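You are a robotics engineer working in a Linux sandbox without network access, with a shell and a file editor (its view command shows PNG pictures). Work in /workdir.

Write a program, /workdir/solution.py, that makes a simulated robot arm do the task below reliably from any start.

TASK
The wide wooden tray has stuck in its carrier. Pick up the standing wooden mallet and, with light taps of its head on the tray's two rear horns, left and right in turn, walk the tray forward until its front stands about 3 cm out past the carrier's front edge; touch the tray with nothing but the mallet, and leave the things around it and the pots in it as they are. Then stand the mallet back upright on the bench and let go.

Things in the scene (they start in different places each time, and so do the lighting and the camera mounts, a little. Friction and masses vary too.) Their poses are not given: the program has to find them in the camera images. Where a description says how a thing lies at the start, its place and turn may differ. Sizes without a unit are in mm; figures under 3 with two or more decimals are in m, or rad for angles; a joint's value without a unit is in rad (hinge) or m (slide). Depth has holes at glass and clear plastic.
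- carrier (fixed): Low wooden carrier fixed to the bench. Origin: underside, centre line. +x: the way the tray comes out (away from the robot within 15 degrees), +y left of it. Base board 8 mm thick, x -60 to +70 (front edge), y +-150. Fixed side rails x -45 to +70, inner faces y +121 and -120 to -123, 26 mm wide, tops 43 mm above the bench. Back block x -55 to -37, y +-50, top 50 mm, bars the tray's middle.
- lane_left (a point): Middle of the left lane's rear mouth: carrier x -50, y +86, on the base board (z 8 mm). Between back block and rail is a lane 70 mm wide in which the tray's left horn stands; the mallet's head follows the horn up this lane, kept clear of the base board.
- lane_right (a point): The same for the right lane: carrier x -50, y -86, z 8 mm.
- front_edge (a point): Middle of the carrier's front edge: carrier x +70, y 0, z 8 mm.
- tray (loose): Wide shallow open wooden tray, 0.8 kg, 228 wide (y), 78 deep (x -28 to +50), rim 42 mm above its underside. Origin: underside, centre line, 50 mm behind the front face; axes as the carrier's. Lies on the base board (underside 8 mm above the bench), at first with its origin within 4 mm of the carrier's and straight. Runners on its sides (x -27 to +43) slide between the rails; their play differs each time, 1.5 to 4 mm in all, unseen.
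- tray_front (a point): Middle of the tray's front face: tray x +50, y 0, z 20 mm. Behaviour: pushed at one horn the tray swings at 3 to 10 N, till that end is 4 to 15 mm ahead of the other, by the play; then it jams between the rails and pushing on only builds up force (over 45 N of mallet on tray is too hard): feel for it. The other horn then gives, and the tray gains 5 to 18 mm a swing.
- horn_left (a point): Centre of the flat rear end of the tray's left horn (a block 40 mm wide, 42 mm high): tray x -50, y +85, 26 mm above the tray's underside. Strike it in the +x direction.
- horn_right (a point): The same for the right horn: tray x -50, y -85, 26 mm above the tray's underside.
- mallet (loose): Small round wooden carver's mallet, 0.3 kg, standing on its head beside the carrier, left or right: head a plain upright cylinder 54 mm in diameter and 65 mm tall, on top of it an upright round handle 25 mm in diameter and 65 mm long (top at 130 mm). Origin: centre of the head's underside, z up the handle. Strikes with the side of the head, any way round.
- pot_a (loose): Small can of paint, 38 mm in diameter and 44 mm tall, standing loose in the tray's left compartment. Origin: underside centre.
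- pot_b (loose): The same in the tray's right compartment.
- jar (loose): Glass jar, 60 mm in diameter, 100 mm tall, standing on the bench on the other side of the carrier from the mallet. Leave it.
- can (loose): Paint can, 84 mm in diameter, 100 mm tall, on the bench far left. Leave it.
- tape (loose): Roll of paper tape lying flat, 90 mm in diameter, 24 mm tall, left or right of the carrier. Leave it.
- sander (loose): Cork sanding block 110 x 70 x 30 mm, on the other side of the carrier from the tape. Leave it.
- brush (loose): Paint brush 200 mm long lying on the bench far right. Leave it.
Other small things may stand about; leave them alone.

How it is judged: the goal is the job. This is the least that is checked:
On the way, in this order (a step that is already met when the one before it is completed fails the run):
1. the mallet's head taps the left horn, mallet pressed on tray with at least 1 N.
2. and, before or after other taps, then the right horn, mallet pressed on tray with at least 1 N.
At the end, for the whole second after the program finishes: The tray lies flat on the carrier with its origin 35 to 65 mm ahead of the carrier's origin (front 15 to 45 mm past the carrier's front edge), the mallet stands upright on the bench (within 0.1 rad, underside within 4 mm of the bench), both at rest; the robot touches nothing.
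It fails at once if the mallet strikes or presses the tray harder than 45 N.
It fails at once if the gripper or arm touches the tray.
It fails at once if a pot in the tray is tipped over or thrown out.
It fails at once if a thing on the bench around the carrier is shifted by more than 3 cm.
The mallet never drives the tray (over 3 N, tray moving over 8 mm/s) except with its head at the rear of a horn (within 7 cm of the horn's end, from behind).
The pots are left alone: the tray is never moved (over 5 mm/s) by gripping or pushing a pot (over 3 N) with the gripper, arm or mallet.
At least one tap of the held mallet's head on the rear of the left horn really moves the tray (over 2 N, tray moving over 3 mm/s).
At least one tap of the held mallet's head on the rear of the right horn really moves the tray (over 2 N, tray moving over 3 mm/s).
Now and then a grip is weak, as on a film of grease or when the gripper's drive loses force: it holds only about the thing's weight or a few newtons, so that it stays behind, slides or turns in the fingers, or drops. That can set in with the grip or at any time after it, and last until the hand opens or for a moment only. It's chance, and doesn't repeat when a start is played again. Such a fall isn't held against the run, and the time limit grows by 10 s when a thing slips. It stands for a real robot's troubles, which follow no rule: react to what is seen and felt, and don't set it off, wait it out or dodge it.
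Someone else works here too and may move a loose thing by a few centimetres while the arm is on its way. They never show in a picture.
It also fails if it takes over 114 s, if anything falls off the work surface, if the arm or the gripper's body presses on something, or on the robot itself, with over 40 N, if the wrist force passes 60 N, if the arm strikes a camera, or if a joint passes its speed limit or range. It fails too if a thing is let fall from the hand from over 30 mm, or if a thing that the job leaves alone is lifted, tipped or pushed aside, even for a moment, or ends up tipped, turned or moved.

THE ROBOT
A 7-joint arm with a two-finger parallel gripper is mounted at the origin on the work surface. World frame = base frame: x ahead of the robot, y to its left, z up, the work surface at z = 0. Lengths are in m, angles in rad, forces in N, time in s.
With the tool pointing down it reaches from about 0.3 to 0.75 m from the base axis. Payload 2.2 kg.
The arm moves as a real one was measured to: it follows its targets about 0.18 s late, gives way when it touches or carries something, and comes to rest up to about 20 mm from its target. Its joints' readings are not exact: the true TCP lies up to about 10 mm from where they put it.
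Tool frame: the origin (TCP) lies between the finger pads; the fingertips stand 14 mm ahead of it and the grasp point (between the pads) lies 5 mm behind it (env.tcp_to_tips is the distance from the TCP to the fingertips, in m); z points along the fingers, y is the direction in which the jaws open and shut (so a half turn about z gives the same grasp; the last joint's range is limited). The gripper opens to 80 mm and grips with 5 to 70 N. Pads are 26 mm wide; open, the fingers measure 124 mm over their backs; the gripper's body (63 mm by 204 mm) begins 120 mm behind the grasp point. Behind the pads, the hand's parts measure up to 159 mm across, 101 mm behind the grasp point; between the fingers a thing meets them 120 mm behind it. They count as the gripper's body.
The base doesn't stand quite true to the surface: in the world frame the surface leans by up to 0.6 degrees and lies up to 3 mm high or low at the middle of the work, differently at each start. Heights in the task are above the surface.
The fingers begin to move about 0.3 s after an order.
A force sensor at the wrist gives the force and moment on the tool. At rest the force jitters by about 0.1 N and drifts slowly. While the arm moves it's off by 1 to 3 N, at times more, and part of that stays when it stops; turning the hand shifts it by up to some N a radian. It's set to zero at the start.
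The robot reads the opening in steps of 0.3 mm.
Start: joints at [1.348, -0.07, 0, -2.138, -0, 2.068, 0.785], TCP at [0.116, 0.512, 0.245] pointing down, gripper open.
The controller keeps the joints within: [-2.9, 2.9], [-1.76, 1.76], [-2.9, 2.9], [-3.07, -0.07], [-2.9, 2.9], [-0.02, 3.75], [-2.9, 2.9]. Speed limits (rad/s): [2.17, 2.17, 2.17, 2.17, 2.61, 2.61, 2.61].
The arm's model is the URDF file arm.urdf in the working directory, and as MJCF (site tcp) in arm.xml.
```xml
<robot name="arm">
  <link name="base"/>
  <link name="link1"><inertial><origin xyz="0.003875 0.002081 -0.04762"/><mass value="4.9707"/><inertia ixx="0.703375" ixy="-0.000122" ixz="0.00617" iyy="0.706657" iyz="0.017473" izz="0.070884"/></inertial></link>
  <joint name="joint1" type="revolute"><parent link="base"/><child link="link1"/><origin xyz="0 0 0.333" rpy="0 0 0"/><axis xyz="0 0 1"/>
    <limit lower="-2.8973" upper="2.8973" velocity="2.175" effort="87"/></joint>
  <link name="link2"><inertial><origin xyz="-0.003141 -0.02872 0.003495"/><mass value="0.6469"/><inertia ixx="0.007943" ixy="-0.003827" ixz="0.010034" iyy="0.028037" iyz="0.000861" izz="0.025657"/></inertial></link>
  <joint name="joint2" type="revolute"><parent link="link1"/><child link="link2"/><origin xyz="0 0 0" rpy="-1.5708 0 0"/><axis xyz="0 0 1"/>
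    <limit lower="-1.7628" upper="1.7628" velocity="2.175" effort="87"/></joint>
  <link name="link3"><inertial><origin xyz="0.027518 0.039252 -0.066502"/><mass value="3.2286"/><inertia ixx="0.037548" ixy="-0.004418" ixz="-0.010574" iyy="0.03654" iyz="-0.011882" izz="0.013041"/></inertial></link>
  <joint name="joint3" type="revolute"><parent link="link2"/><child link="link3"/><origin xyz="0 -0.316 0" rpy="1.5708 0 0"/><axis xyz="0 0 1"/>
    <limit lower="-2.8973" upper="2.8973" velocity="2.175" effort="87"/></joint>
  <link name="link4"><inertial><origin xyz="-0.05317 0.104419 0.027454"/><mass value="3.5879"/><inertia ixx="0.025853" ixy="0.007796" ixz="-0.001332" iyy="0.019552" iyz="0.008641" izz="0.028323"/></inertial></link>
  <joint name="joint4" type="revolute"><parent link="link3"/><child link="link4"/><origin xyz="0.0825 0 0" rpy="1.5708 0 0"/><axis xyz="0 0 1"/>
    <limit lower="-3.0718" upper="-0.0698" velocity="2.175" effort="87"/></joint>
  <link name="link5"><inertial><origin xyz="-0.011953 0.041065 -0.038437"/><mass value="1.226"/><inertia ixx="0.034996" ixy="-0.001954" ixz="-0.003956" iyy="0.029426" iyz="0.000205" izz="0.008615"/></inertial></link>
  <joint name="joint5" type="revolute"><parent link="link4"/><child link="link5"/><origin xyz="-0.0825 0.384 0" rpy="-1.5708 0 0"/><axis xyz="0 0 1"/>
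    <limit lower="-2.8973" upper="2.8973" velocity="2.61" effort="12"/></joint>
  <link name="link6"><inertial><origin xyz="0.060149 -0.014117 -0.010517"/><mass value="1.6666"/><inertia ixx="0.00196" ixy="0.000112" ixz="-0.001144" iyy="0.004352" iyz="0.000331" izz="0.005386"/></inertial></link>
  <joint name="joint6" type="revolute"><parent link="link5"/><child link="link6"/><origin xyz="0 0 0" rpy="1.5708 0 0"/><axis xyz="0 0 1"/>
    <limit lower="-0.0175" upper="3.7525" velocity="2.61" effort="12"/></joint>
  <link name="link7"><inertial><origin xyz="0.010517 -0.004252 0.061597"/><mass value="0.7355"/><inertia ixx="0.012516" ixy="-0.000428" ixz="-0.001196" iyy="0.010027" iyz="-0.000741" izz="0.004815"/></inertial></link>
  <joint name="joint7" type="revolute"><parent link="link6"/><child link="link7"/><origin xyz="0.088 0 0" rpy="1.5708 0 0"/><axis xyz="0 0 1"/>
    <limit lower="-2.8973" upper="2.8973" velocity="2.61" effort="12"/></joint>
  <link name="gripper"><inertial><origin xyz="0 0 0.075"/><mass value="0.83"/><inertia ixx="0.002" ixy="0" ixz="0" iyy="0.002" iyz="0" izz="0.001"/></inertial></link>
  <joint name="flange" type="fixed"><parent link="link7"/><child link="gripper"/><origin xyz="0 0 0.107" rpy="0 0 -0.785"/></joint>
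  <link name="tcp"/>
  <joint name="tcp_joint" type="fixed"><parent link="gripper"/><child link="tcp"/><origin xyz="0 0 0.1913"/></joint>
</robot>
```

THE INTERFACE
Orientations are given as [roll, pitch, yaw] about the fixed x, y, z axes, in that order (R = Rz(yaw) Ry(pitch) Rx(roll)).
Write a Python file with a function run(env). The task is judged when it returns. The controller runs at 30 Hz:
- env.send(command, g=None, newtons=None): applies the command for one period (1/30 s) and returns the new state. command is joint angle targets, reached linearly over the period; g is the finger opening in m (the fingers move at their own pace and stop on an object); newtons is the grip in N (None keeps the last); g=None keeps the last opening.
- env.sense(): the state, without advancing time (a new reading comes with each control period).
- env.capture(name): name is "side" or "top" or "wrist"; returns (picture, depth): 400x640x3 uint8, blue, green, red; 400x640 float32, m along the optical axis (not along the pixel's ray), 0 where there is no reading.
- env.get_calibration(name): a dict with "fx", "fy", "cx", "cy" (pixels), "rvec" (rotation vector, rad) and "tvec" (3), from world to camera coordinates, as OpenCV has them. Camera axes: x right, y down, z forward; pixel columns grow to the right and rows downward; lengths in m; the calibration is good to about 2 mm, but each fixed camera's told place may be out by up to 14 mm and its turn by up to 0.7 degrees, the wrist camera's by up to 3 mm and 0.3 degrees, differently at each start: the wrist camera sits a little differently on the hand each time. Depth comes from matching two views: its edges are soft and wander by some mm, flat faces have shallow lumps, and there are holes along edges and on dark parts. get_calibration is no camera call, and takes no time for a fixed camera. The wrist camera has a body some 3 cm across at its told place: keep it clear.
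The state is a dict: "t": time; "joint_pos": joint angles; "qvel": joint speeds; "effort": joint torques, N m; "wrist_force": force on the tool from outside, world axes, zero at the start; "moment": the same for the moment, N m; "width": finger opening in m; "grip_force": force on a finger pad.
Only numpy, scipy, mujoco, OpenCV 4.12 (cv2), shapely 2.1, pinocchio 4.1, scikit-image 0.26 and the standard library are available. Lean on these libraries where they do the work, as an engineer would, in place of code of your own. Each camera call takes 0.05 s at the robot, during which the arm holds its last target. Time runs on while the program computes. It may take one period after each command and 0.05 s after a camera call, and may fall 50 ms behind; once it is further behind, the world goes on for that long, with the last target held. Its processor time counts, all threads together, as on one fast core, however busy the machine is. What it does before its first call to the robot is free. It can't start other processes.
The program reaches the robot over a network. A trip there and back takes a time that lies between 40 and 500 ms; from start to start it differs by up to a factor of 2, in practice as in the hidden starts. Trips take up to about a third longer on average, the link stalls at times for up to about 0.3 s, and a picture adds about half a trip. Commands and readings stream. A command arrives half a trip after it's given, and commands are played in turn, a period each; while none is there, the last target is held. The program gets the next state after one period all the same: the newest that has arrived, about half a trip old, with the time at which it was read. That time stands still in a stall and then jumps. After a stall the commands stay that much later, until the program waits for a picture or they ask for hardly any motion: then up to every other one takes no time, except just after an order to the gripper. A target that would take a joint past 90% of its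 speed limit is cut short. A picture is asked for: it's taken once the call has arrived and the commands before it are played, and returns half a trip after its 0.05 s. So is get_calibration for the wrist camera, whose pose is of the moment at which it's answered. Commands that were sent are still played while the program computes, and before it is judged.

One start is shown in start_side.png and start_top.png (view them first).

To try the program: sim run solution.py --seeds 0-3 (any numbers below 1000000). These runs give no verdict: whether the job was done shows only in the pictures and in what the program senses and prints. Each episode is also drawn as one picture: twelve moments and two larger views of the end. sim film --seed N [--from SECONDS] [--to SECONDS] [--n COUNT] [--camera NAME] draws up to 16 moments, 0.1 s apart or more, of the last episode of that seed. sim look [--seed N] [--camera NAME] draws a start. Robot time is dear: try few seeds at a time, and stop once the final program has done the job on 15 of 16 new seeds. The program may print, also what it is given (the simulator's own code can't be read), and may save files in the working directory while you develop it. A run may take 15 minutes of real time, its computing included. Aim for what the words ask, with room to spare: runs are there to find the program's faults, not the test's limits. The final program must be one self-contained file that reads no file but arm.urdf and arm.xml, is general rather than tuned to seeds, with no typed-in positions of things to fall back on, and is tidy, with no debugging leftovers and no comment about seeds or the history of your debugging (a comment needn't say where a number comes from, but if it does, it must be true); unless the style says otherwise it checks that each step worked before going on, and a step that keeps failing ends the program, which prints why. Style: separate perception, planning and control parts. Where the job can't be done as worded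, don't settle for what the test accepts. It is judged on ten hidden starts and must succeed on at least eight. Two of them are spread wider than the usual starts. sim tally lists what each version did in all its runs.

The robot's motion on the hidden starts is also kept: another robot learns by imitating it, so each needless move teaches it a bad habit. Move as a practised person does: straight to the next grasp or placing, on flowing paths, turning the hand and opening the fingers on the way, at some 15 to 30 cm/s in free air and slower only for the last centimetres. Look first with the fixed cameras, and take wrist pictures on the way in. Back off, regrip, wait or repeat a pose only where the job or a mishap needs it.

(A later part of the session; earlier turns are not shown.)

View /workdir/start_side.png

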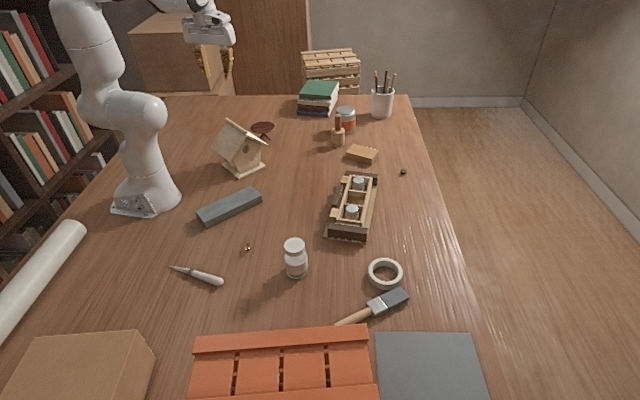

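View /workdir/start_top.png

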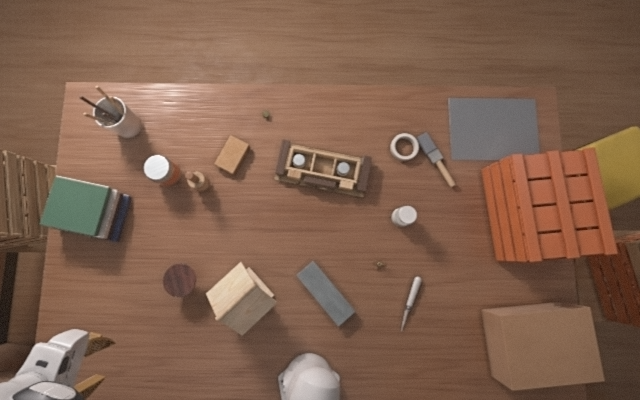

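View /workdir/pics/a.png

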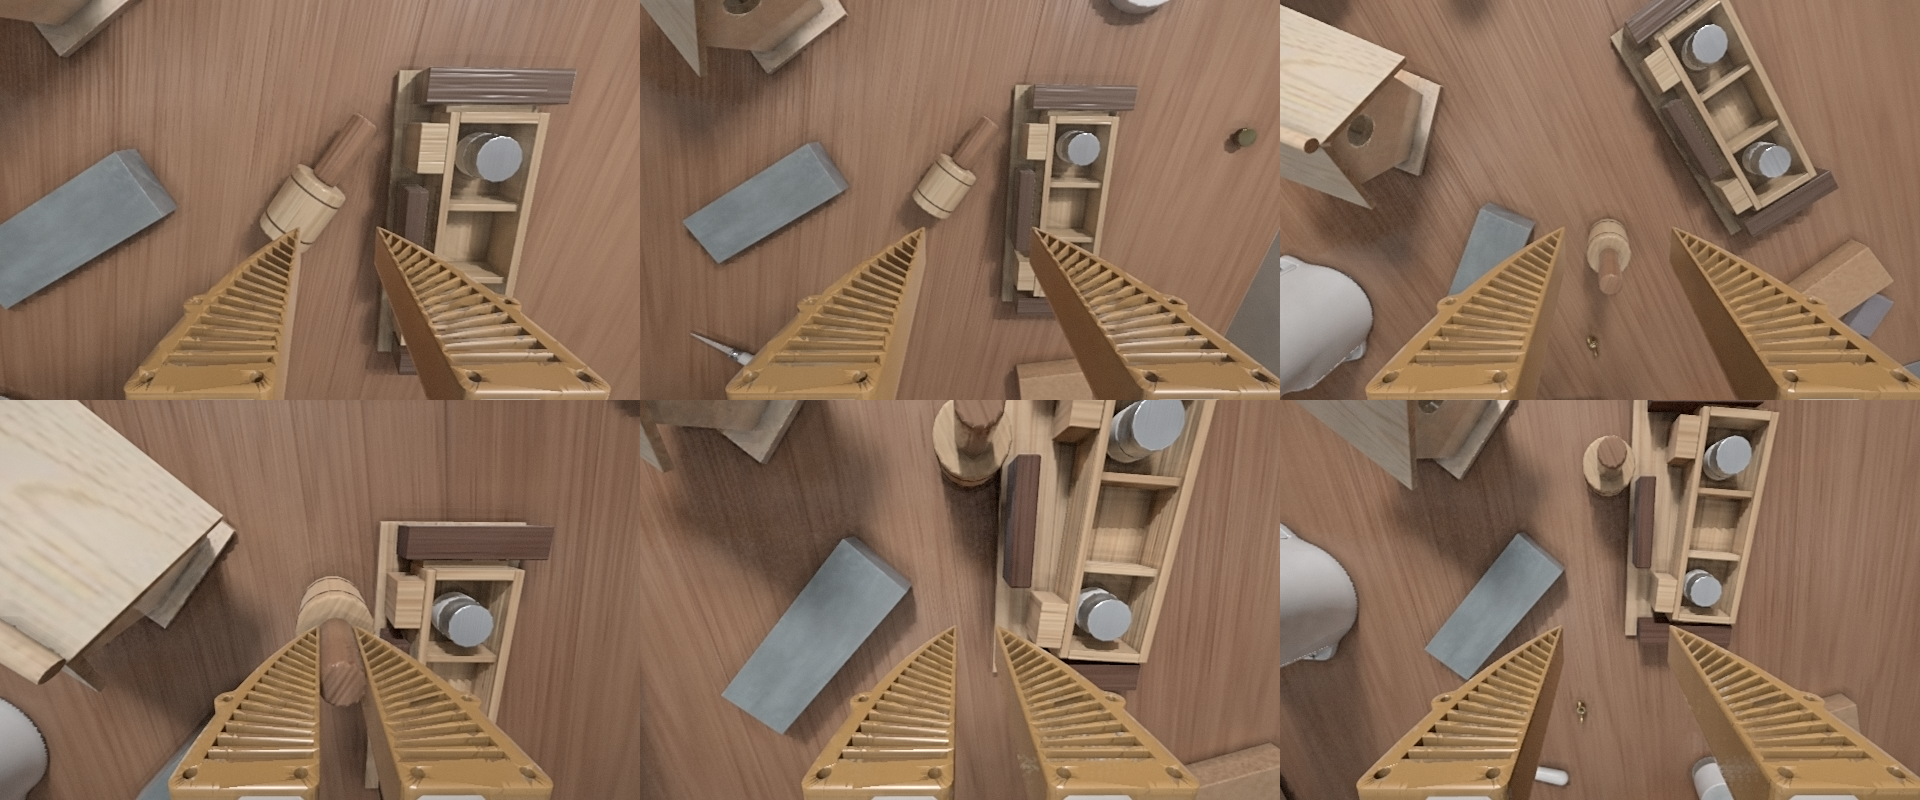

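```bash
cd /workdir; cat > dev/srch.py <<'E'
import sys;sys.path.insert(0,'.')
exec(open('dev/reg.py').read().split('def ms')[0])
np.set_printoptions(precision=1)
for f in sorted(glob.glob('data/log_2*')):
    log,tr=pickle.load(open(f,'rb'));e=Env();e.s=log[0][1];e.cal={l[1]:l[2] for l in log if l[0]=='cal'}
    caps=[];k=0
    for i,l in enumerate(log):
        k+=l[0]=='send'
        if l[0]=='cap':caps.append((l[2],log[i+1][1],k))
    e.pic=caps[0][0];j=Job(e);out=[];t=0
    for pic,s,k in caps[1:]:
        x=tr[k-1]
        if x[5] or x[1][2,3]<.09:continue
        j.carrier=j.arm.kinematics(x[0]['joint_pos'])[0]@inv(HAND_ON_MALLET)@inv(x[2]);j.horns=x[4]
        e.pic,e.s=pic,s;P=apply(inv(j.carrier),j.eyes.look());P=j.shift_frame(fit_bench(P),P);t0=time.time()
        m=j.find_mallet(find_standing_mallet,P,x[1][:3,3],.25);t=max(t,time.time()-t0);l=j.find_mallet(find_lying_mallet,P,j.clutter)
        out.append(('S%.0f'%np.degrees(lean(m)) if m is not None else '-')+('L%.0f'%np.degrees(lean(l)) if l is not None else ''))
    print(f[-8:-4],out,round(t,2),end=' | ')
print()
E
python dev/srch.py
PYTHONPATH=dev python - <<'E'
from ed import Ed
e=Ed()
e.between("    sample = thinned(points, 1500)","    middle = pose((0, 0, HEAD",'''    sample = thinned(points, 1500)

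    def merit(guess):
        local = apply(inv(guess), sample)
        distance = mallet_distance(local)
        round_handle = (local[:, 2] > HEAD_HEIGHT + 0.01) & (distance > 0.009) & (distance < 0.025)
        return np.exp(-(distance / 0.005) ** 2).sum() - round_handle.sum()

    found = max(guesses, key=merit)
''')
e.between("def find_standing_mallet","def find_lying_mallet",'''def find_standing_mallet(points, near, reach):
    """Pose of a mallet that stands within reach of a place, found by the small, lone top of its handle."""
    points = points[np.linalg.norm(points[:, :2] - near[:2], axis=1) < reach + HEAD_RADIUS]
    half = round(reach / HeightMap.CELL)
    heights = HeightMap(points, near[:2] - half * HeightMap.CELL, (2 * half + 1,) * 2)
    patches, _ = ndimage.label(heights.z > MALLET_HEIGHT - 0.015, np.ones((3, 3)))
    tops = []
    for label, (rows, columns) in enumerate(ndimage.find_objects(patches), 1):
        cells = np.argwhere(patches == label)
        if len(cells) > 8 and max(rows.stop - rows.start, columns.stop - columns.start) * heights.CELL < 0.05:
            tops.append(np.r_[heights.place_of(cells.mean(axis=0)), np.median(heights.z[patches == label])])
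    if not tops:
        return None
    points = points[np.any([np.linalg.norm(points[:, :2] - top[:2], axis=1) < 0.07 for top in tops], axis=0)]
    turns = (-0.2, 0, 0.2)
    return fit_mallet(points, [pose(top, (a, b, 0)) @ pose(-MALLET_HEIGHT * UP)
                               for top, a, b in product(tops, turns, turns)])


''')
e.between("        for _ in range(3):\n            self.rise","    def stand_up",'''        height = HOVER_HEIGHT + 0.04
        for _ in range(4):
            self.rise(height)
            points = self.look()
            mallet = self.find_mallet(find_standing_mallet, points, self.planned()[:3, 3], 0.3)
            if mallet is not None:
                return mallet
            mallet = self.find_mallet(find_lying_mallet, points, self.clutter)
            if mallet is None:
                height = min(height + 0.07, 0.37)
            else:
                self.stand_up(mallet)
        raise Failure("the mallet is not to be seen, or will not stand up")

''')
e.save()
E
python dev/srch.py
```

```text
1c21 ['S0', 'S0'] 0.03 | e14c ['S0', 'S0'] 0.03 | eb3e ['S0', 'S0'] 0.04 | 12fa ['S1', 'S0'] 0.03 | 3a22 ['S0', 'S0'] 0.03 | 4c72 ['S1', 'S1'] 0.03 | 6c03 ['S0', 'S0'] 0.03 | 46c8 ['S1', 'S0', 'S0'] 0.03 | 954b ['S0', 'S1', 'S0'] 0.03 | 7f69 ['S1'] 0.03 | 85a4 ['S0', 'S0'] 0.02 | 0de1 ['S0', 'S0'] 0.03 | 74b2 ['S0', 'S0'] 0.03 | 859a ['-', '-'] 0.04 | f8f9 ['-', '-'] 0.04 | af24 ['S1', 'S0'] 0.02 | bd62 ['S1', 'S0'] 0.03 | 764e ['S1', 'S0'] 0.02 | 38a4 ['S0', 'S0'] 0.03 | 11b2 ['S0', '-L90', 'S10', 'S0'] 0.03 | 4967 ['S0', '-L90', '-L90', '-L90'] 0.03 | 2a7b ['S0', '-L90', 'S1', 'S0'] 0.04 | 3145 ['S1', '-L90', '-'] 0.03 | c3f6 ['S0', '-'] 0.03 | 
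1c21 ['S0', 'S0'] 0.02 | e14c ['S0', 'S0'] 0.02 | eb3e ['S0', 'S0'] 0.03 | 12fa ['S1', 'S0'] 0.02 | 3a22 ['S0', 'S0'] 0.02 | 4c72 ['S1', 'S1'] 0.02 | 6c03 ['S0', 'S0'] 0.03 | 46c8 ['S1', 'S0', 'S0'] 0.02 | 954b ['S0', 'S1', 'S0'] 0.02 | 7f69 ['S1'] 0.02 | 85a4 ['S0', 'S0'] 0.02 | 0de1 ['S0', 'S0'] 0.02 | 74b2 ['S0', 'S0'] 0.02 | 859a ['S0', 'S0'] 0.03 | f8f9 ['S0', 'S1'] 0.03 | af24 ['S1', 'S0'] 0.02 | bd62 ['S1', 'S0'] 0.02 | 764e ['S1', 'S0'] 0.02 | 38a4 ['-', 'S0'] 0.03 | 11b2 ['S0', '-L90', 'S10', 'S0'] 0.02 | 4967 ['S0', '-L90', '-L90', '-L90'] 0.02 | 2a7b ['S0', '-L90', 'S1', 'S0'] 0.02 | 3145 ['S1', '-L90', 'S1'] 0.03 | c3f6 ['S0', 'S0'] 0.02 |
```

```bash
cd /workdir; sed 's/log_2\*/log_2*38a4*/' dev/srch.py > dev/s2.py; cat >> dev/s2.py <<'E'
pic,s,k=caps[1];x=tr[k-1];j.carrier=j.arm.kinematics(x[0]['joint_pos'])[0]@inv(HAND_ON_MALLET)@inv(x[2]);j.horns=x[4]
e.pic,e.s=pic,s;P=apply(inv(j.carrier),j.eyes.look());P=j.shift_frame(fit_bench(P),P)
o=S.fit_mallet
def fm(p,g):
    print([q[:3,3]*1e3 for q in g[4::9]]);r=o(p,g);print(r if r is None else r[:3]*1e3);return r
S.fit_mallet=fm
for r in(.25,.1):print(j.find_mallet(find_standing_mallet,P,x[1][:3,3],r))
cv2.imwrite('pics/a.png',pic[0])
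E
python dev/s2.py
```

```text
38a4 ['-', 'S0'] 0.03 | 
[array([-384.2,  134.1,  -13.2]), array([-304.9,  319.1,    0.9]), array([-276.5,  321.1,  124.1])]
[[ 999.2   -5.5   40.6 -290.7]
 [   3.9  999.2   39.6  317.3]
 [ -40.8  -39.4  998.4  129. ]]
None
[array([-304.9,  319.1,    0.9]), array([-276.5,  321.1,  124.1])]
[[ 999.2   -5.5   40.6 -290.7]
 [   3.9  999.2   39.6  317.3]
 [ -40.8  -39.4  998.4  129. ]]
None
```

```bash
cd /workdir; cat >> dev/s2.py <<'E'
d=pic[1];h=cv2.applyColorMap(np.clip(d/.45*255,0,255).astype('uint8'),cv2.COLORMAP_TURBO);h[d==0]=0;cv2.imwrite('pics/a.png',np.hstack([pic[0],h]))
T=apply(inv(j.arm.measured())@j.carrier,P);k=(P[:,2]>.17)&(np.abs(T[:,1])<.1);print(k.sum(),T[k].min(0)*1e3,T[k].max(0)*1e3,s['width'])
E
python dev/s2.py | tail -1
```

View /workdir/pics/a.png

```text
2821 [-13.1  29.1 -80. ] [13.8 31.1  5.2] 0.07015199999999999
```

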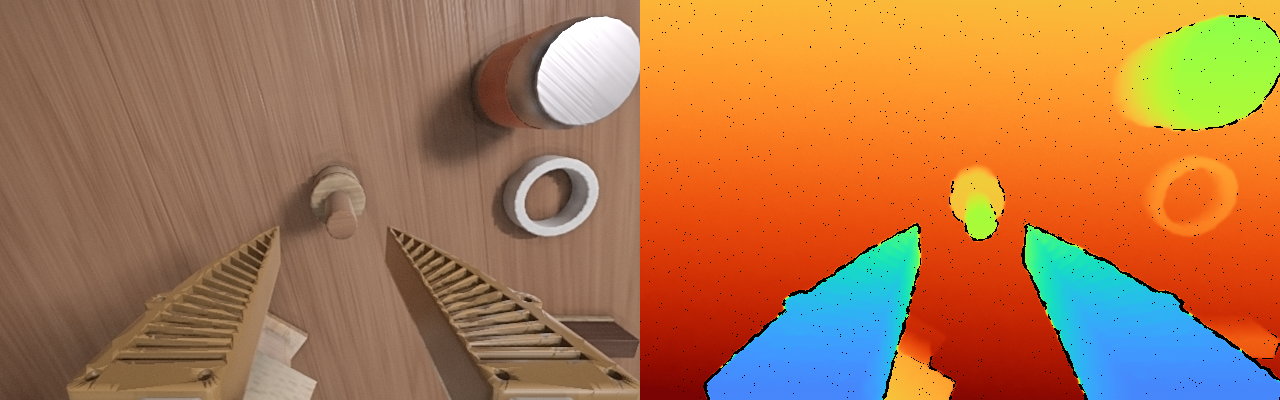

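```bash
cd /workdir; PYTHONPATH=dev python - <<'E'
from ed import Ed
e=Ed()
e.rep('''        finger = (z < self.env.tcp_to_tips + 0.004) & (np.abs(y) > self.arm.state["width"] / 2 - 0.004)
        finger &= (np.abs(x) < 0.04) & (np.abs(y) < 0.09)
''','''        gap = max(self.arm.state["width"] / 2 - 0.01, 0.007)
        finger = (z < self.env.tcp_to_tips + 0.004) & (np.abs(x) < 0.04) & (np.abs(y) > gap) & (np.abs(y) < 0.09)
''')
e.between("    for label, (rows, columns)","    if not tops:",'''    for label in range(1, count + 1):
        cells, z = np.argwhere(patches == label), np.median(heights.z[patches == label])
        if len(cells) > 8 and np.ptp(cells, axis=0).max() * heights.CELL < 0.05 and z < MALLET_HEIGHT + 0.02:
            tops.append(np.r_[heights.place_of(cells.mean(axis=0)), z])
''')
e.rep("patches, _ = ","patches, count = ")
e.save()
E
python dev/srch.py; sed -n '/^# -.* job/,$p' solution.py
```

```text
1c21 ['S0', 'S0'] 0.02 | e14c ['S0', 'S0'] 0.02 | eb3e ['S0', 'S0'] 0.03 | 12fa ['S1', 'S0'] 0.02 | 3a22 ['S0', 'S0'] 0.02 | 4c72 ['S1', 'S1'] 0.02 | 6c03 ['S0', 'S0'] 0.03 | 46c8 ['S1', 'S0', 'S0'] 0.03 | 954b ['S0', 'S1', 'S0'] 0.02 | 7f69 ['S1'] 0.02 | 85a4 ['S0', 'S0'] 0.02 | 0de1 ['S0', 'S0'] 0.02 | 74b2 ['S0', 'S0'] 0.02 | 859a ['S0', 'S0'] 0.03 | f8f9 ['S0', 'S1'] 0.03 | af24 ['S1', 'S0'] 0.02 | bd62 ['S1', 'S0'] 0.02 | 764e ['S1', 'S0'] 0.02 | 38a4 ['S0', 'S0'] 0.02 | 11b2 ['S0', '-L90', 'S10', 'S0'] 0.02 | 4967 ['S0', '-L90', '-L90', '-L90'] 0.02 | 2a7b ['S0', '-L90', 'S1', 'S0'] 0.02 | 3145 ['S1', '-L90', 'S1'] 0.03 | c3f6 ['S0', 'S0'] 0.02 | 
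# ----------------------------------------------------------------------- job

GOAL_X, GOAL_SLACK = 0.050, 0.006      # the tray's origin when its front stands 3 cm out
MAX_SKEW = 0.016                       # one horn ahead of the other
OPENING, GRIP_FORCE = 0.070, 50
PINCH_OPENING, PINCH_FORCE = 0.045, 5
FINGER_DELAY, FINGER_SPEED = 0.3, 0.1
ARM_GIVE = 0.003                       # m/N by which the head lags its aim when it pushes
HAND_GIVE = 0.0003                     # m/N of give that the joints' readings do not show
LIGHTEST_SWING = 2.5                   # N
JAM_RISE = 3.0                         # N above the swing's force, with the horn at a stand: the tray has jammed
STUCK_FORCE, HARDEST_PUSH = 14.0, 20.0
MAX_TAPS, MAX_MISHAPS = 24, 8


class Alarm(Exception):
    """Something felt wrong: stop and look."""


class Slip(Exception):
    """The mallet is not where it should be."""

    def __init__(self, reason, mallet=None):
        super().__init__(reason)
        self.mallet = mallet


def swing_force(horns, forces):
    """The force under which a horn has made most of its way, or None if it has hardly moved."""
    steps, forces = np.diff(horns), np.array(forces[1:])
    if steps.sum() < 0.003:
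        return None
    order = np.argsort(forces)
    return forces[order][np.searchsorted(np.cumsum(steps[order]), steps.sum() / 2)]


class Job:
    """The steps of the job, and what is known of the scene. All places are in the carrier's frame."""

    def __init__(self, env):
        self.arm = Arm(env)
        self.eyes = Eyes(env, self.arm)
        heights = self.eyes.survey()
        self.carrier = search_carrier(heights)
        mallet = search_standing_mallet(heights)
        relief = heights.points()
        relief[np.linalg.norm(relief[:, :2] - mallet[:2], axis=1) < 0.05, 2] = 0
        self.relief = apply(inv(self.carrier), relief)
        self.clutter = Clutter(self.relief)
        self.home = mallet                      # where the mallet stood, in the robot's frame
        self.held = inv(HAND_ON_MALLET)         # the mallet's pose in the hand, or where a grasp would have it
        self.holding = False
        self.rest_force = np.zeros(3)           # the wrist's reading with the mallet hanging free
        self.free_forces = deque(maxlen=8)
        self.horns = {LEFT: HORN_X, RIGHT: HORN_X}
        self.tray_seen = self.tray_out = False
        self.side, self.taps = LEFT, 0
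        self.swing = LIGHTEST_SWING             # the force that swings the tray

    def run(self):
        mallet, in_doubt = self.approach(), False
        for _ in range(MAX_MISHAPS):
            try:
                if not self.holding:
                    self.pick_up(mallet)
                elif in_doubt:
                    self.ease_off()
                    self.inspect()
                self.walk_tray()
                self.put_back()
                break
            except Alarm as alarm:
                print(f"{self.arm.state['t']:.1f} s: {alarm}")
                in_doubt = True
            except Slip as slip:
                print(f"{self.arm.state['t']:.1f} s: {slip}")
                mallet = self.recover(slip.mallet)
        else:
            raise Failure("the mallet keeps slipping or catching")
        if not self.tray_out:
            raise Failure(f"the tray is not out after {self.taps} taps")
        print(f"Done in {self.taps} taps: the tray stands {(self.tray_x() + 0.05 - BOARD[1]) * 1000:.0f} mm out")

    # Moving, feeling and looking

    def planned(self):
        return inv(self.carrier) @ self.arm.target @ self.held

    def actual(self):
        return inv(self.carrier) @ self.arm.measured() @ self.held

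    def tray_x(self):
        return (self.horns[LEFT] + self.horns[RIGHT]) / 2 - HORN_X

    def resistance(self):
        return (self.rest_force - self.arm.force()) @ self.carrier[:3, 0]

    def step(self, mallet, watched=True):
        self.arm.step(self.carrier @ mallet @ inv(self.held))
        if self.holding and watched:
            self.feel()

    def move(self, path, speed, end=np.eye(4), end_speed=0.0, watched=True):
        for mallet in trajectory(path, self.planned(), end, speed, end_speed):
            self.step(mallet, watched)

    def grip_is_firm(self):
        state = self.arm.state
        return state["grip_force"] > GRIP_FORCE / 2 and -0.008 < state["width"] - 2 * HANDLE_RADIUS < 0.002

    def feel(self):
        """Follow the horn that the head is driving; elsewhere, watch the mallet's weight and for knocks."""
        if not self.grip_is_firm():
            raise Alarm("the grip has weakened")
        head = self.actual()
        front = apply(head, 0.03 * UP)[0] + HEAD_RADIUS
        side = lane_of(head[:3, 3])
        if side and front > self.horns[side] - 0.008:
            gain = max(0, front - HAND_GIVE * max(self.resistance(), 0) - self.horns[side])
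            self.horns[side] += gain
            self.horns[-side] = max(self.horns[-side] + 0.1 * gain, self.horns[side] - MAX_SKEW)
            self.free_forces.clear()
        elif head[2, 3] > 0.012 and self.arm.fresh:
            self.free_forces.append(self.arm.force(1) - self.rest_force)
            if len(self.free_forces) == self.free_forces.maxlen:
                change = np.median(self.free_forces, axis=0)
                if change[2] > 0.7 * MALLET_WEIGHT:
                    raise Alarm("the mallet's weight is gone")
                if np.linalg.norm(change) > 6:
                    raise Alarm("the mallet has caught on something")
                self.rest_force[:2] += change[:2] / (1.5 * RATE)

    def shift_frame(self, change, points):
        self.carrier = self.carrier @ change
        return apply(inv(change), points)

    def look(self):
        """Stop and take a wrist picture; lay the carrier's frame on the bench as seen from here."""
        self.arm.settle()
        points = apply(inv(self.carrier), self.eyes.look())
        return self.shift_frame(fit_bench(points), points)

    def find_mallet(self, search, points, *where):
        """The mallet's pose by one of the searches, or None."""
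        mallet = search(off_the_carrier(points, min(self.horns.values())), *where)
        return mallet if mallet is not None and self.eyes.confirms(self.carrier @ mallet) else None

    def inspect(self):
        """Check that the mallet hangs firmly in the hand and, at a lane, measure the carrier and the tray."""
        points = self.look()
        expected = self.actual()
        mallet = self.find_mallet(find_held_mallet, points, expected)
        if mallet is None:
            raise Slip("the mallet is not in the hand")
        in_grasp = HAND_ON_MALLET @ inv(self.arm.measured()) @ self.carrier @ mallet
        handle = apply(in_grasp, GRIP_HEIGHT * UP) - GRIP_HEIGHT * UP
        if not self.grip_is_firm() or lean(in_grasp) > 0.06 or np.any(np.abs(handle) > (0.008, 0.010, 0.007)):
            raise Slip("the mallet has slipped in the fingers", mallet)
        self.held = inv(HAND_ON_MALLET) @ in_grasp
        self.rest_force = self.arm.force(1)
        self.free_forces.clear()
        if lane_of(mallet[:3, 3]):
            points = points[mallet_distance(apply(inv(mallet), points)) > 0.006]
            change, tray = fit_carrier_and_tray(points, self.tray_x())
            self.shift_frame(change, points)
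            self.horns = {side: apply(tray, np.array([HORN_X, side * HORN_Y, 0]))[0] for side in (LEFT, RIGHT)}
            self.tray_seen, self.tray_out = True, self.tray_x() > GOAL_X - GOAL_SLACK

    # Steps

    def approach(self):
        """Bring the open hand over the mallet and return the mallet's pose as seen from there."""
        place = apply(inv(self.carrier), self.home)
        hover = pose(place + (HOVER_HEIGHT - GRIP_HEIGHT) * UP, free_turn(place, self.clutter) * UP)
        self.arm.grip(OPENING)
        self.move(reach_path(self.planned()[:3, 3], hover[:3, 3], inv(self.carrier)[:3, 3], self.clutter),
                  TRAVEL_SPEED, hover)
        points = self.look()
        mallet = self.find_mallet(find_standing_mallet, points, place, 0.1)
        if mallet is None:
            mallet = self.search()
        else:
            # The top camera's place is only roughly known: line its map up by what lies round the mallet.
            around = points[np.linalg.norm(points[:, :2] - mallet[:2, 3], axis=1) > 0.04]
            shift = flat_pose(*match_shift(self.relief, around, place), 0)
            self.carrier, mallet = self.carrier @ shift, inv(shift) @ mallet
        self.home = apply(self.carrier, mallet[:3, 3])
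        return mallet

    def descend(self, grasp, opening, force):
        """Come down onto a grasp along its axis, and close the fingers on arrival."""
        place, axis = grasp[:3, 3], grasp[:3, 2]
        start = self.planned()
        above = max(0, (start[:3, 3] - place) @ axis)
        path = bezier(start[:3, 3], place + 0.8 * above * axis, place + 0.6 * above * axis, place)
        poses = trajectory(path, start, grasp, np.interp(arc_length(path[::-1])[::-1], (0.01, 0.05), (0.08, 0.2)))
        early = min(len(poses), round(0.2 * RATE))
        for i, target in enumerate(poses):
            if i == len(poses) - early:
                self.arm.grip(0, force)
            self.step(target)
        self.arm.hold(FINGER_DELAY + (opening - 2 * HANDLE_RADIUS) / FINGER_SPEED + 0.1 - early / RATE)

    def pick_up(self, mallet):
        place = mallet[:3, 3]
        turn = pose(rotvec=free_turn(place, self.clutter) * UP)
        self.descend(pose(place, tilt_onto(UP, mallet[:3, 2])) @ turn, OPENING, GRIP_FORCE)
        self.holding, self.arm.load = True, MALLET_WEIGHT
        self.move(bezier(place, np.r_[place[:2], max(CARRY_HEIGHT, place[2] + 0.01)]), LANE_SPEED, turn, watched=False)
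        self.inspect()

    def walk_tray(self):
        while not self.tray_out and self.taps < MAX_TAPS:
            start = self.planned()[:3, 3]
            if not (self.tray_seen and lane_of(start)):
                view = lane_point(self.side, VIEW_X)
                view[2] = max(CARRY_HEIGHT, head_floor(view[None], self.clutter, CARRY_MARGIN)[0])
                path = carry_path(start, view, self.clutter)
                self.move(path, head_speeds(path))
                self.inspect()
                continue
            before = self.horns[self.side]
            jammed = self.tap(self.side)
            gain = self.horns[self.side] - before
            self.side, self.taps = -self.side, self.taps + 1
            if gain < 0.002:
                self.swing = min(self.swing + 2, STUCK_FORCE)
            if not jammed or gain < 0.002 or self.tray_x() > GOAL_X - GOAL_SLACK:
                self.ease_off()
                self.inspect()

    def tap(self, side):
        """Swing to a horn and drive it until the tray jams (True) or the horn has gone far enough (False)."""
        path = tap_path(self.planned()[:3, 3], side, self.horns, self.clutter)
        self.move(path, head_speeds(path), end_speed=TAP_SPEED)
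        other = self.horns[-side]
        at_goal = GOAL_X + HORN_X + min(GOAL_X + HORN_X - other, MAX_SKEW / 2)
        far_enough = min(other + MAX_SKEW + 0.006, at_goal - 0.005)
        aim = path[-1, 0] + HEAD_RADIUS
        horns, forces = [], []
        jammed = False
        for period in range(round(4 * RATE)):
            horn = self.horns[side]
            if lane_of(self.actual()[:3, 3]) == side and self.arm.fresh:
                horns.append(horn)
                forces.append(self.resistance())
                swing = swing_force(horns, forces)
                threshold = STUCK_FORCE if swing is None else min(max(swing, self.swing) + JAM_RISE, STUCK_FORCE)
                jammed = len(horns) > 4 and horn - horns[-4] < 0.001 and forces[-1] > threshold
                if jammed or horn > far_enough:
                    self.swing = max(swing or self.swing, LIGHTEST_SWING)
                    break
            # The readings come late, so the force is bounded by how far the aim may lead the horn.
            lead = ARM_GIVE * min(self.swing + 2 * JAM_RISE + 5 * max(period / RATE - 0.5, 0), HARDEST_PUSH)
            aim = min(aim + (TAP_SPEED if aim < at_goal else CREEP_SPEED) / RATE, horn + lead)
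            self.arm.brace(max(aim - horn, 0) / ARM_GIVE * self.carrier[:3, 0], (0.02 - GRIP_HEIGHT) * UP)
            self.step(pose(lane_point(side, aim - HEAD_RADIUS)))
        return jammed

    def ease_off(self):
        """Draw the head just clear of the horn it presses on."""
        start = self.planned()[:3, 3]
        side = lane_of(start)
        if side:
            clear = self.horns[side] - HEAD_RADIUS - 0.006
            if np.linalg.norm(self.arm.force() - self.rest_force) > 5:
                clear = min(clear, self.actual()[0, 3] - 0.01)
            if start[0] > clear:
                self.move(bezier(start, np.r_[clear, start[1:]]), LANE_SPEED, watched=False)

    def put_back(self):
        """Stand the mallet where it stood, let go, and check from above that it stands."""
        home = apply(inv(self.carrier), self.home)
        path = carry_path(self.planned()[:3, 3], home + CARRY_HEIGHT * UP, self.clutter)
        path = rounded(path, home - 0.003 * UP)
        self.move(path, head_speeds(path), pose(rotvec=free_turn(home, self.clutter) * UP))
        self.let_go()
        self.rise(HOVER_HEIGHT)
        mallet = self.find_mallet(find_standing_mallet, self.look(), home, 0.05)
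        if mallet is None or lean(mallet) > 0.05:
            raise Slip("the mallet does not stand upright")

    def let_go(self):
        self.holding, self.arm.load, self.held = False, 0.0, inv(HAND_ON_MALLET)
        self.arm.grip(OPENING)
        self.arm.hold(FINGER_DELAY + 0.25)

    def rise(self, height):
        start = self.planned()
        end = np.r_[start[:2, 3], max(start[2, 3], height - GRIP_HEIGHT)]
        upright = pose(rotvec=tilt_onto(start[:3, 2], UP)) @ start
        self.move(bezier(start[:3, 3], end), CARRY_SPEED, upright)

    def recover(self, mallet):
        """Let the slipped mallet stand where it is, open the hand, and return the pose to grasp it at afresh."""
        if mallet is not None:
            self.held = inv(self.arm.measured()) @ self.carrier @ mallet
            place = mallet[:3, 3]
            on_board = box_distance(place[None] * (1, 1, 0), np.array([BOARD]))[0] < HEAD_RADIUS - 0.003
            ground = np.r_[place[:2], min(place[2], BOARD[4] * on_board)]
            upright = pose(rotvec=tilt_onto(mallet[:3, 2], UP)) @ mallet
            self.move(bezier(self.planned()[:3, 3], ground), 0.08, upright, watched=False)
            expected = self.planned()
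            self.let_go()
            mallet = self.find_mallet(find_held_mallet, self.look(), expected)
        elif self.holding:
            self.let_go()
        return mallet if mallet is not None and lean(mallet) < 0.45 else self.search()

    def search(self):
        """Find the mallet from higher up, and stand it up if it has fallen over."""
        height = HOVER_HEIGHT + 0.04
        for _ in range(4):
            self.rise(height)
            points = self.look()
            mallet = self.find_mallet(find_standing_mallet, points, self.planned()[:3, 3], 0.3)
            if mallet is not None:
                return mallet
            mallet = self.find_mallet(find_lying_mallet, points, self.clutter)
            if mallet is None:
                height = min(height + 0.07, 0.37)
            else:
                self.stand_up(mallet)
        raise Failure("the mallet is not to be seen, or will not stand up")

    def stand_up(self, mallet):
        """Pinch the end of the fallen mallet's handle and swing it up."""
        poses = raising_poses(mallet)
        if not hand_clears(poses, self.clutter):
            raise Failure("the mallet has fallen where the hand cannot reach it")
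        self.arm.grip(PINCH_OPENING)
        self.descend(poses[0] @ self.held, PINCH_OPENING, PINCH_FORCE)
        for hand in poses:
            self.step(hand @ self.held)
        self.arm.settle()
        self.let_go()


def run(env):
    try:
        Job(env).run()
    except Failure as reason:
        print("Stopped:", reason)
```

```bash
cd /workdir; PYTHONPATH=dev python - <<'E'
from ed import Ed
e=Ed()
e.rep("""            self.let_go()
            mallet = self.find_mallet(find_held""","""            self.let_go()
            self.arm.hold(0.3)      # the fingers finish opening and the mallet stops rocking
            mallet = self.find_mallet(find_held""")
e.rep("        mallet, in_doubt = self.approach(), False\n","        mallet = self.approach()\n")
e.rep("                elif in_doubt:\n","                else:\n")
e.rep("""{alarm}")
                in_doubt = True
""","""{alarm}")
""")
e.rep('''    def pick_up(self, mallet):
''','''    def pick_up(self, mallet):
        """Grasp the handle, lift, and check the grip."""
''')
e.rep('''    def walk_tray(self):
''','''    def walk_tray(self):
        """Tap the horns in turn, going by feel; look when a tap feels wrong or the tray should be out."""
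''')
e.rep("self.tray_x() + 0.05 - BOARD[1]","self.tray_x() + TRAY_FRONT - BOARD[1]")
e.rep("HORN_X, HORN_Y = -0.050, 0.085\n","HORN_X, HORN_Y, TRAY_FRONT = -0.050, 0.085, 0.050\n")
e.save()
E
cat > dev/paths.py <<'E'
import sys;sys.path.insert(0,'.')
exec(open('dev/reg.py').read().split('def ms')[0])
seen=set();ims=[]
for f in sorted(glob.glob('data/log_2*'))+sorted(glob.glob('data/start*')):
    e=Env()
    if 'start' in f:o=pickle.load(open(f,'rb'));e.s=o['s'];e.cal={n:o[n][2] for n in('top','wrist')};e.pic=o['top'][:2]
    else:
        log,tr=pickle.load(open(f,'rb'));e.s=log[0][1];e.cal={l[1]:l[2] for l in log if l[0]=='cal'};e.pic=[l[2] for l in log if l[0]=='cap'][0]
    j=Job(e);key=tuple(j.carrier[:2,3].round(3))
    if key in seen:continue
    seen.add(key);h=apply(inv(j.carrier),j.home)+CARRY_HEIGHT*UP
    P=[carry_path(h,lane_point(1,VIEW_X),j.clutter),carry_path(lane_point(1,-.03),h,j.clutter),carry_path(lane_point(-1,-.03),h,j.clutter),tap_path(lane_point(1,-.06),-1,j.horns,j.clutter)]
    print(f[-8:-4],h*1e3,[round(p[:,2].max()*1e3) for p in P],head_floor(lane_point(1,VIEW_X)[None],j.clutter,CARRY_MARGIN)*1e3,free_turn(h,j.clutter))
    im=cv2.applyColorMap(np.clip(np.nan_to_num(j.clutter.map.z)/.15*255,0,255).astype('uint8'),cv2.COLORMAP_TURBO);im=cv2.resize(im,None,fx=2,fy=2)
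    px=lambda p:(((p[:,:2]-j.clutter.map.corner)/.002)[:,::-1]).astype('int32')
    for p,c in zip(P,((255,255,255),(0,255,255),(0,255,0),(255,0,255))):cv2.polylines(im,[px(p)],False,c)
    cv2.polylines(im,[px(np.array([(-.06,-.15),(.07,-.15),(.07,.15),(-.06,.15)]))],True,(200,200,200));ims.append(im[100:400,180:750][::-1,::-1])
ims+=[ims[0]*0]*(-len(ims)%3);cv2.imwrite('pics/a.png',np.vstack([np.hstack(ims[i:i+3]) for i in range(0,len(ims),3)]))
E
python dev/paths.py
sed 's/SPOT/(-.11,-.05,0.)/; s/DIR/(0,1.,0)/' dev/topple.py | cat solution.py - dev/logtail.py > dev/f_t1.py
sed "s/COND/j.taps==2 and p[1]>0.05/; s/DURATION/9999/" dev/fault.py | cat solution.py - dev/logtail.py > dev/f_push.py
sed "s/COND/j.taps==2 and p[1]>0.08 and p[0]>-0.06/; s/DURATION/9999/; s/{'g': 0.0256}/{'g': 0.0, 'newtons': 5}/; s/if r\['t'\] </if 0 and r['t'] </" dev/fault.py | cat solution.py - dev/logtail.py > dev/f_weak.py
sim run dev/f_t1.py --seeds 14; sim run dev/f_push.py --seeds 7; sim run dev/f_weak.py --seeds 12
```

View /workdir/pics/a.png

```text
1c21 [-208. -151.   30.] [30, 30, 30, 30] [0.] 0.0
e14c [-228.  475.   30.] [30, 30, 30, 30] [0.] 0.0
eb3e [-31. 240.  30.] [30, 30, 30, 30] [0.] 0.0
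12fa [-156.  330.   30.] [30, 30, 30, 30] [0.] 0.0
3a22 [-58. 222.  30.] [30, 30, 30, 30] [0.] 0.0
4c72 [-63. 344.  30.] [30, 30, 44, 30] [0.] 0.0
0de1 [-103.  270.   30.] [30, 30, 30, 30] [0.] 0.0
74b2 [-155.  390.   30.] [30, 30, 30, 30] [0.] 0.0
859a [-107.  196.   30.] [30, 30, 30, 30] [0.] 0.0
f8f9 [-127.  352.   30.] [30, 30, 30, 30] [0.] 0.0
af24 [ -78. -447.   30.] [30, 30, 30, 30] [0.] 0.0
bd62 [-130.  206.   30.] [30, 30, 30, 30] [0.] 0.0
764e [-125. -323.   30.] [30, 30, 30, 30] [0.] 0.0
38a4 [-299.  319.   30.] [30, 30, 30, 30] [0.] 0.0
7127 [ -6. 222.  30.] [30, 30, 30, 30] [0.] 0.0
7354 [ -37. -212.   30.] [30, 30, 30, 30] [0.] 0.0
seed 14: ran (55.01 s, 0.81 s of it while the program computed)
  peaks (forces smoothed over 0.04 s; joint_speed as a share of its limit): {'wrist_N': 10.54, 'joint_speed': 0.74}
  printed:
    data/log_21536_d59f.pkl
    carrier [626.  38.] 10 reg [  0.4 -24.3] mallet [-124.9 -322.6] moved [ 1.4  5.5 -0.2] turn 0.0
     8.6 look held [-1.  -2.9  0.3] 0.5 carrier [0. 0.] -0.0 felt [-50. -50.] seen [-50. -50.] head [-123.7 -319.5   31.2]
    14.8 s: TOPPLED
    15.8 s: the mallet is not in the hand
     28.4 look held [-1.1 -3.4 -0.9] 0.3 carrier [ 0. -0.] -0.0 felt [-50. -50.] seen [-50. -50.] head [-202.7  -55.1   33. ]
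     30.6 look held [-2.2 -3.5 -0.9] 0.6 carrier [5.9 3.3] -0.2 felt [-50. -50.] seen [-49.3 -49.7] head [-111.9   84.5   28.9]
     32.1 tap 1 True [-40.6 -48.8] sw 2.5 z 28.0 30.0 |y| (84.0, 85.0)
     34.9 tap -1 True [-38.6 -32.7] sw 2.5 z 29.0 32.0 |y| (84.0, 87.0)
     37.9 tap 1 True [-22.8 -30.2] sw 2.5 z 29.0 31.0 |y| (86.0, 88.0)
     40.9 tap -1 True [-20.6 -15. ] sw 2.5 z 29.0 31.0 |y| (86.0, 89.0)
     44.3 tap 1 True [ -4.3 -12.8] sw 2.5 z 29.0 31.0 |y| (86.0, 88.0)
     47.2 tap -1 False [-2.2 -1.7] sw 2.5 z 29.0 31.0 |y| (86.0, 88.0)
     48.6 look held [-2.2 -3.3 -2.3] 0.7 carrier [-0.5 -2.4] 0.2 felt [-2.2 -1.7] seen [-5.1  5. ] head [-37.8 -85.4  29.6]
    Done in 6 taps: the tray stands 30 mm out
seed 14 drawn, picture: /workdir/pics/film_38_14.png
1 run
seed 7: ran (39.24 s, 0.79 s of it while the program computed)
  peaks (forces smoothed over 0.04 s; joint_speed as a share of its limit): {'wrist_N': 13.26, 'joint_speed': 0.29}
  printed:
    data/log_21599_0425.pkl
    carrier [502.  26.] -7 reg [ 7.4 -5. ] mallet [-156.5  330.4] moved [-0.2 -0.3  0.8] turn 0.0
     6.1 look held [-2.6  4.1  0.4] 0.5 carrier [-0.  0.] 0.0 felt [-50. -50.] seen [-50. -50.] head [-157.9  333.6   32.1]
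     8.4 look held [-3.   4.   0.5] 0.3 carrier [-3.7  5.4] -0.0 felt [-50. -50.] seen [-51.4 -51.1] head [-103.3   77.4   32.2]
     9.8 tap 1 True [-41.5 -50.1] sw 2.5 z 29.0 32.0 |y| (86.0, 87.0)
     12.9 tap -1 True [-39.6 -32.2] sw 2.5 z 25.0 33.0 |y| (86.0, 88.0)
    FAULT at 14.125 [-93.6  54.1  30. ]
     16.4 tap 1 True [-10.3 -26.3] sw 2.5 z 30.0 35.0 |y| (85.0, 89.0)
    17.8 s: the mallet's weight is gone
    18.9 s: the mallet is not in the hand
     24.6 look held [-2.6  4.7  1.8] 0.2 carrier [0. 0.] -0.0 felt [ -9.8 -25.8] seen [ -9.8 -25.8] head [-88.9  62.3  32.5]
     26.6 look held [-2.2  4.6  1.9] 0.4 carrier [-1.2 -2.6] 0.3 felt [ -9.8 -25.8] seen [-16.5 -28.1] head [-108.5  -85.6   31.4]
     28.8 tap -1 True [-14.4  -6.4] sw 2.5 z 29.0 32.0 |y| (86.0, 86.0)
     31.8 tap 1 False [ 1.1 -4.5] sw 2.5 z 30.0 32.0 |y| (85.0, 88.0)
     33.1 look held [-2.4  4.7  1.8] 0.2 carrier [1.3 0.9] -0.0 felt [ 1.1 -4.5] seen [ 9.9 -5.3] head [-36.7  86.4  29.5]
    Done in 5 taps: the tray stands 32 mm out
seed 7 drawn, picture: /workdir/pics/film_39_7.png
1 run
seed 12: ran (35.15 s, 0.78 s of it while the program computed)
  peaks (forces smoothed over 0.04 s; joint_speed as a share of its limit): {'wrist_N': 11.37, 'joint_speed': 0.56}
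  printed:
    data/log_21644_d0d9.pkl
    carrier [602. 170.] -9 reg [ -3.1 -19.8] mallet [-129.9  206.2] moved [4.8 5.9 0. ] turn 0.0
     6.3 look held [-2.6  3.4  0.3] 0.1 carrier [ 0. -0.] 0.0 felt [-50. -50.] seen [-50. -50.] head [-125.7  215.7   30.9]
     8.2 look held [-2.9  3.4  0.4] 0.3 carrier [ 2.1 10.6] -0.5 felt [-50. -50.] seen [-50.7 -51.3] head [-110.1   72.    29.7]
     9.5 tap 1 True [-40.8 -50.3] sw 2.5 z 29.0 30.0 |y| (85.0, 86.0)
     12.3 tap -1 True [-38.1 -27. ] sw 2.5 z 29.0 31.0 |y| (85.0, 91.0)
    FAULT at 13.8917 [-58.1  87.   30. ]
    14.3 s: the grip has weakened
     SLIP [-4.2  3.7 -0. ] [ 1.2 -0.2] at [-75.1  86.9  29.4] 0.024016 4.973297535958636
    15.6 s: the mallet has slipped in the fingers
     19.6 look held [-2.6  0.3  0.8] 0.4 carrier [-2.7  0.2] 0.5 felt [-38.  -26.6] seen [-21.6 -28.1] head [-76.9  83.9  33.1]
     20.9 tap 1 True [-12.6 -27.2] sw 2.5 z 29.0 33.0 |y| (83.0, 84.0)
     24.4 tap -1 True [-9.6  0.4] sw 2.5 z 29.0 31.0 |y| (84.0, 90.0)
     25.8 look held [-2.2  0.3  0.9] 0.5 carrier [ 3.9 -3. ] -0.3 felt [-9.6  0.4] seen [-14.1  -1.4] head [-41.3 -85.8  29.9]
     28.2 tap 1 False [-2.7 -0.2] sw 2.5 z 29.0 30.0 |y| (83.0, 86.0)
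     29.4 look held [-2.5 -0.3  0.9] 0.7 carrier [-3.2  1.6] -0.5 felt [-2.7 -0.2] seen [ 6.1 -0.4] head [-35.8  84.3  27.9]
    Done in 5 taps: the tray stands 33 mm out
seed 12 drawn, picture: /workdir/pics/film_40_12.png
1 run
```

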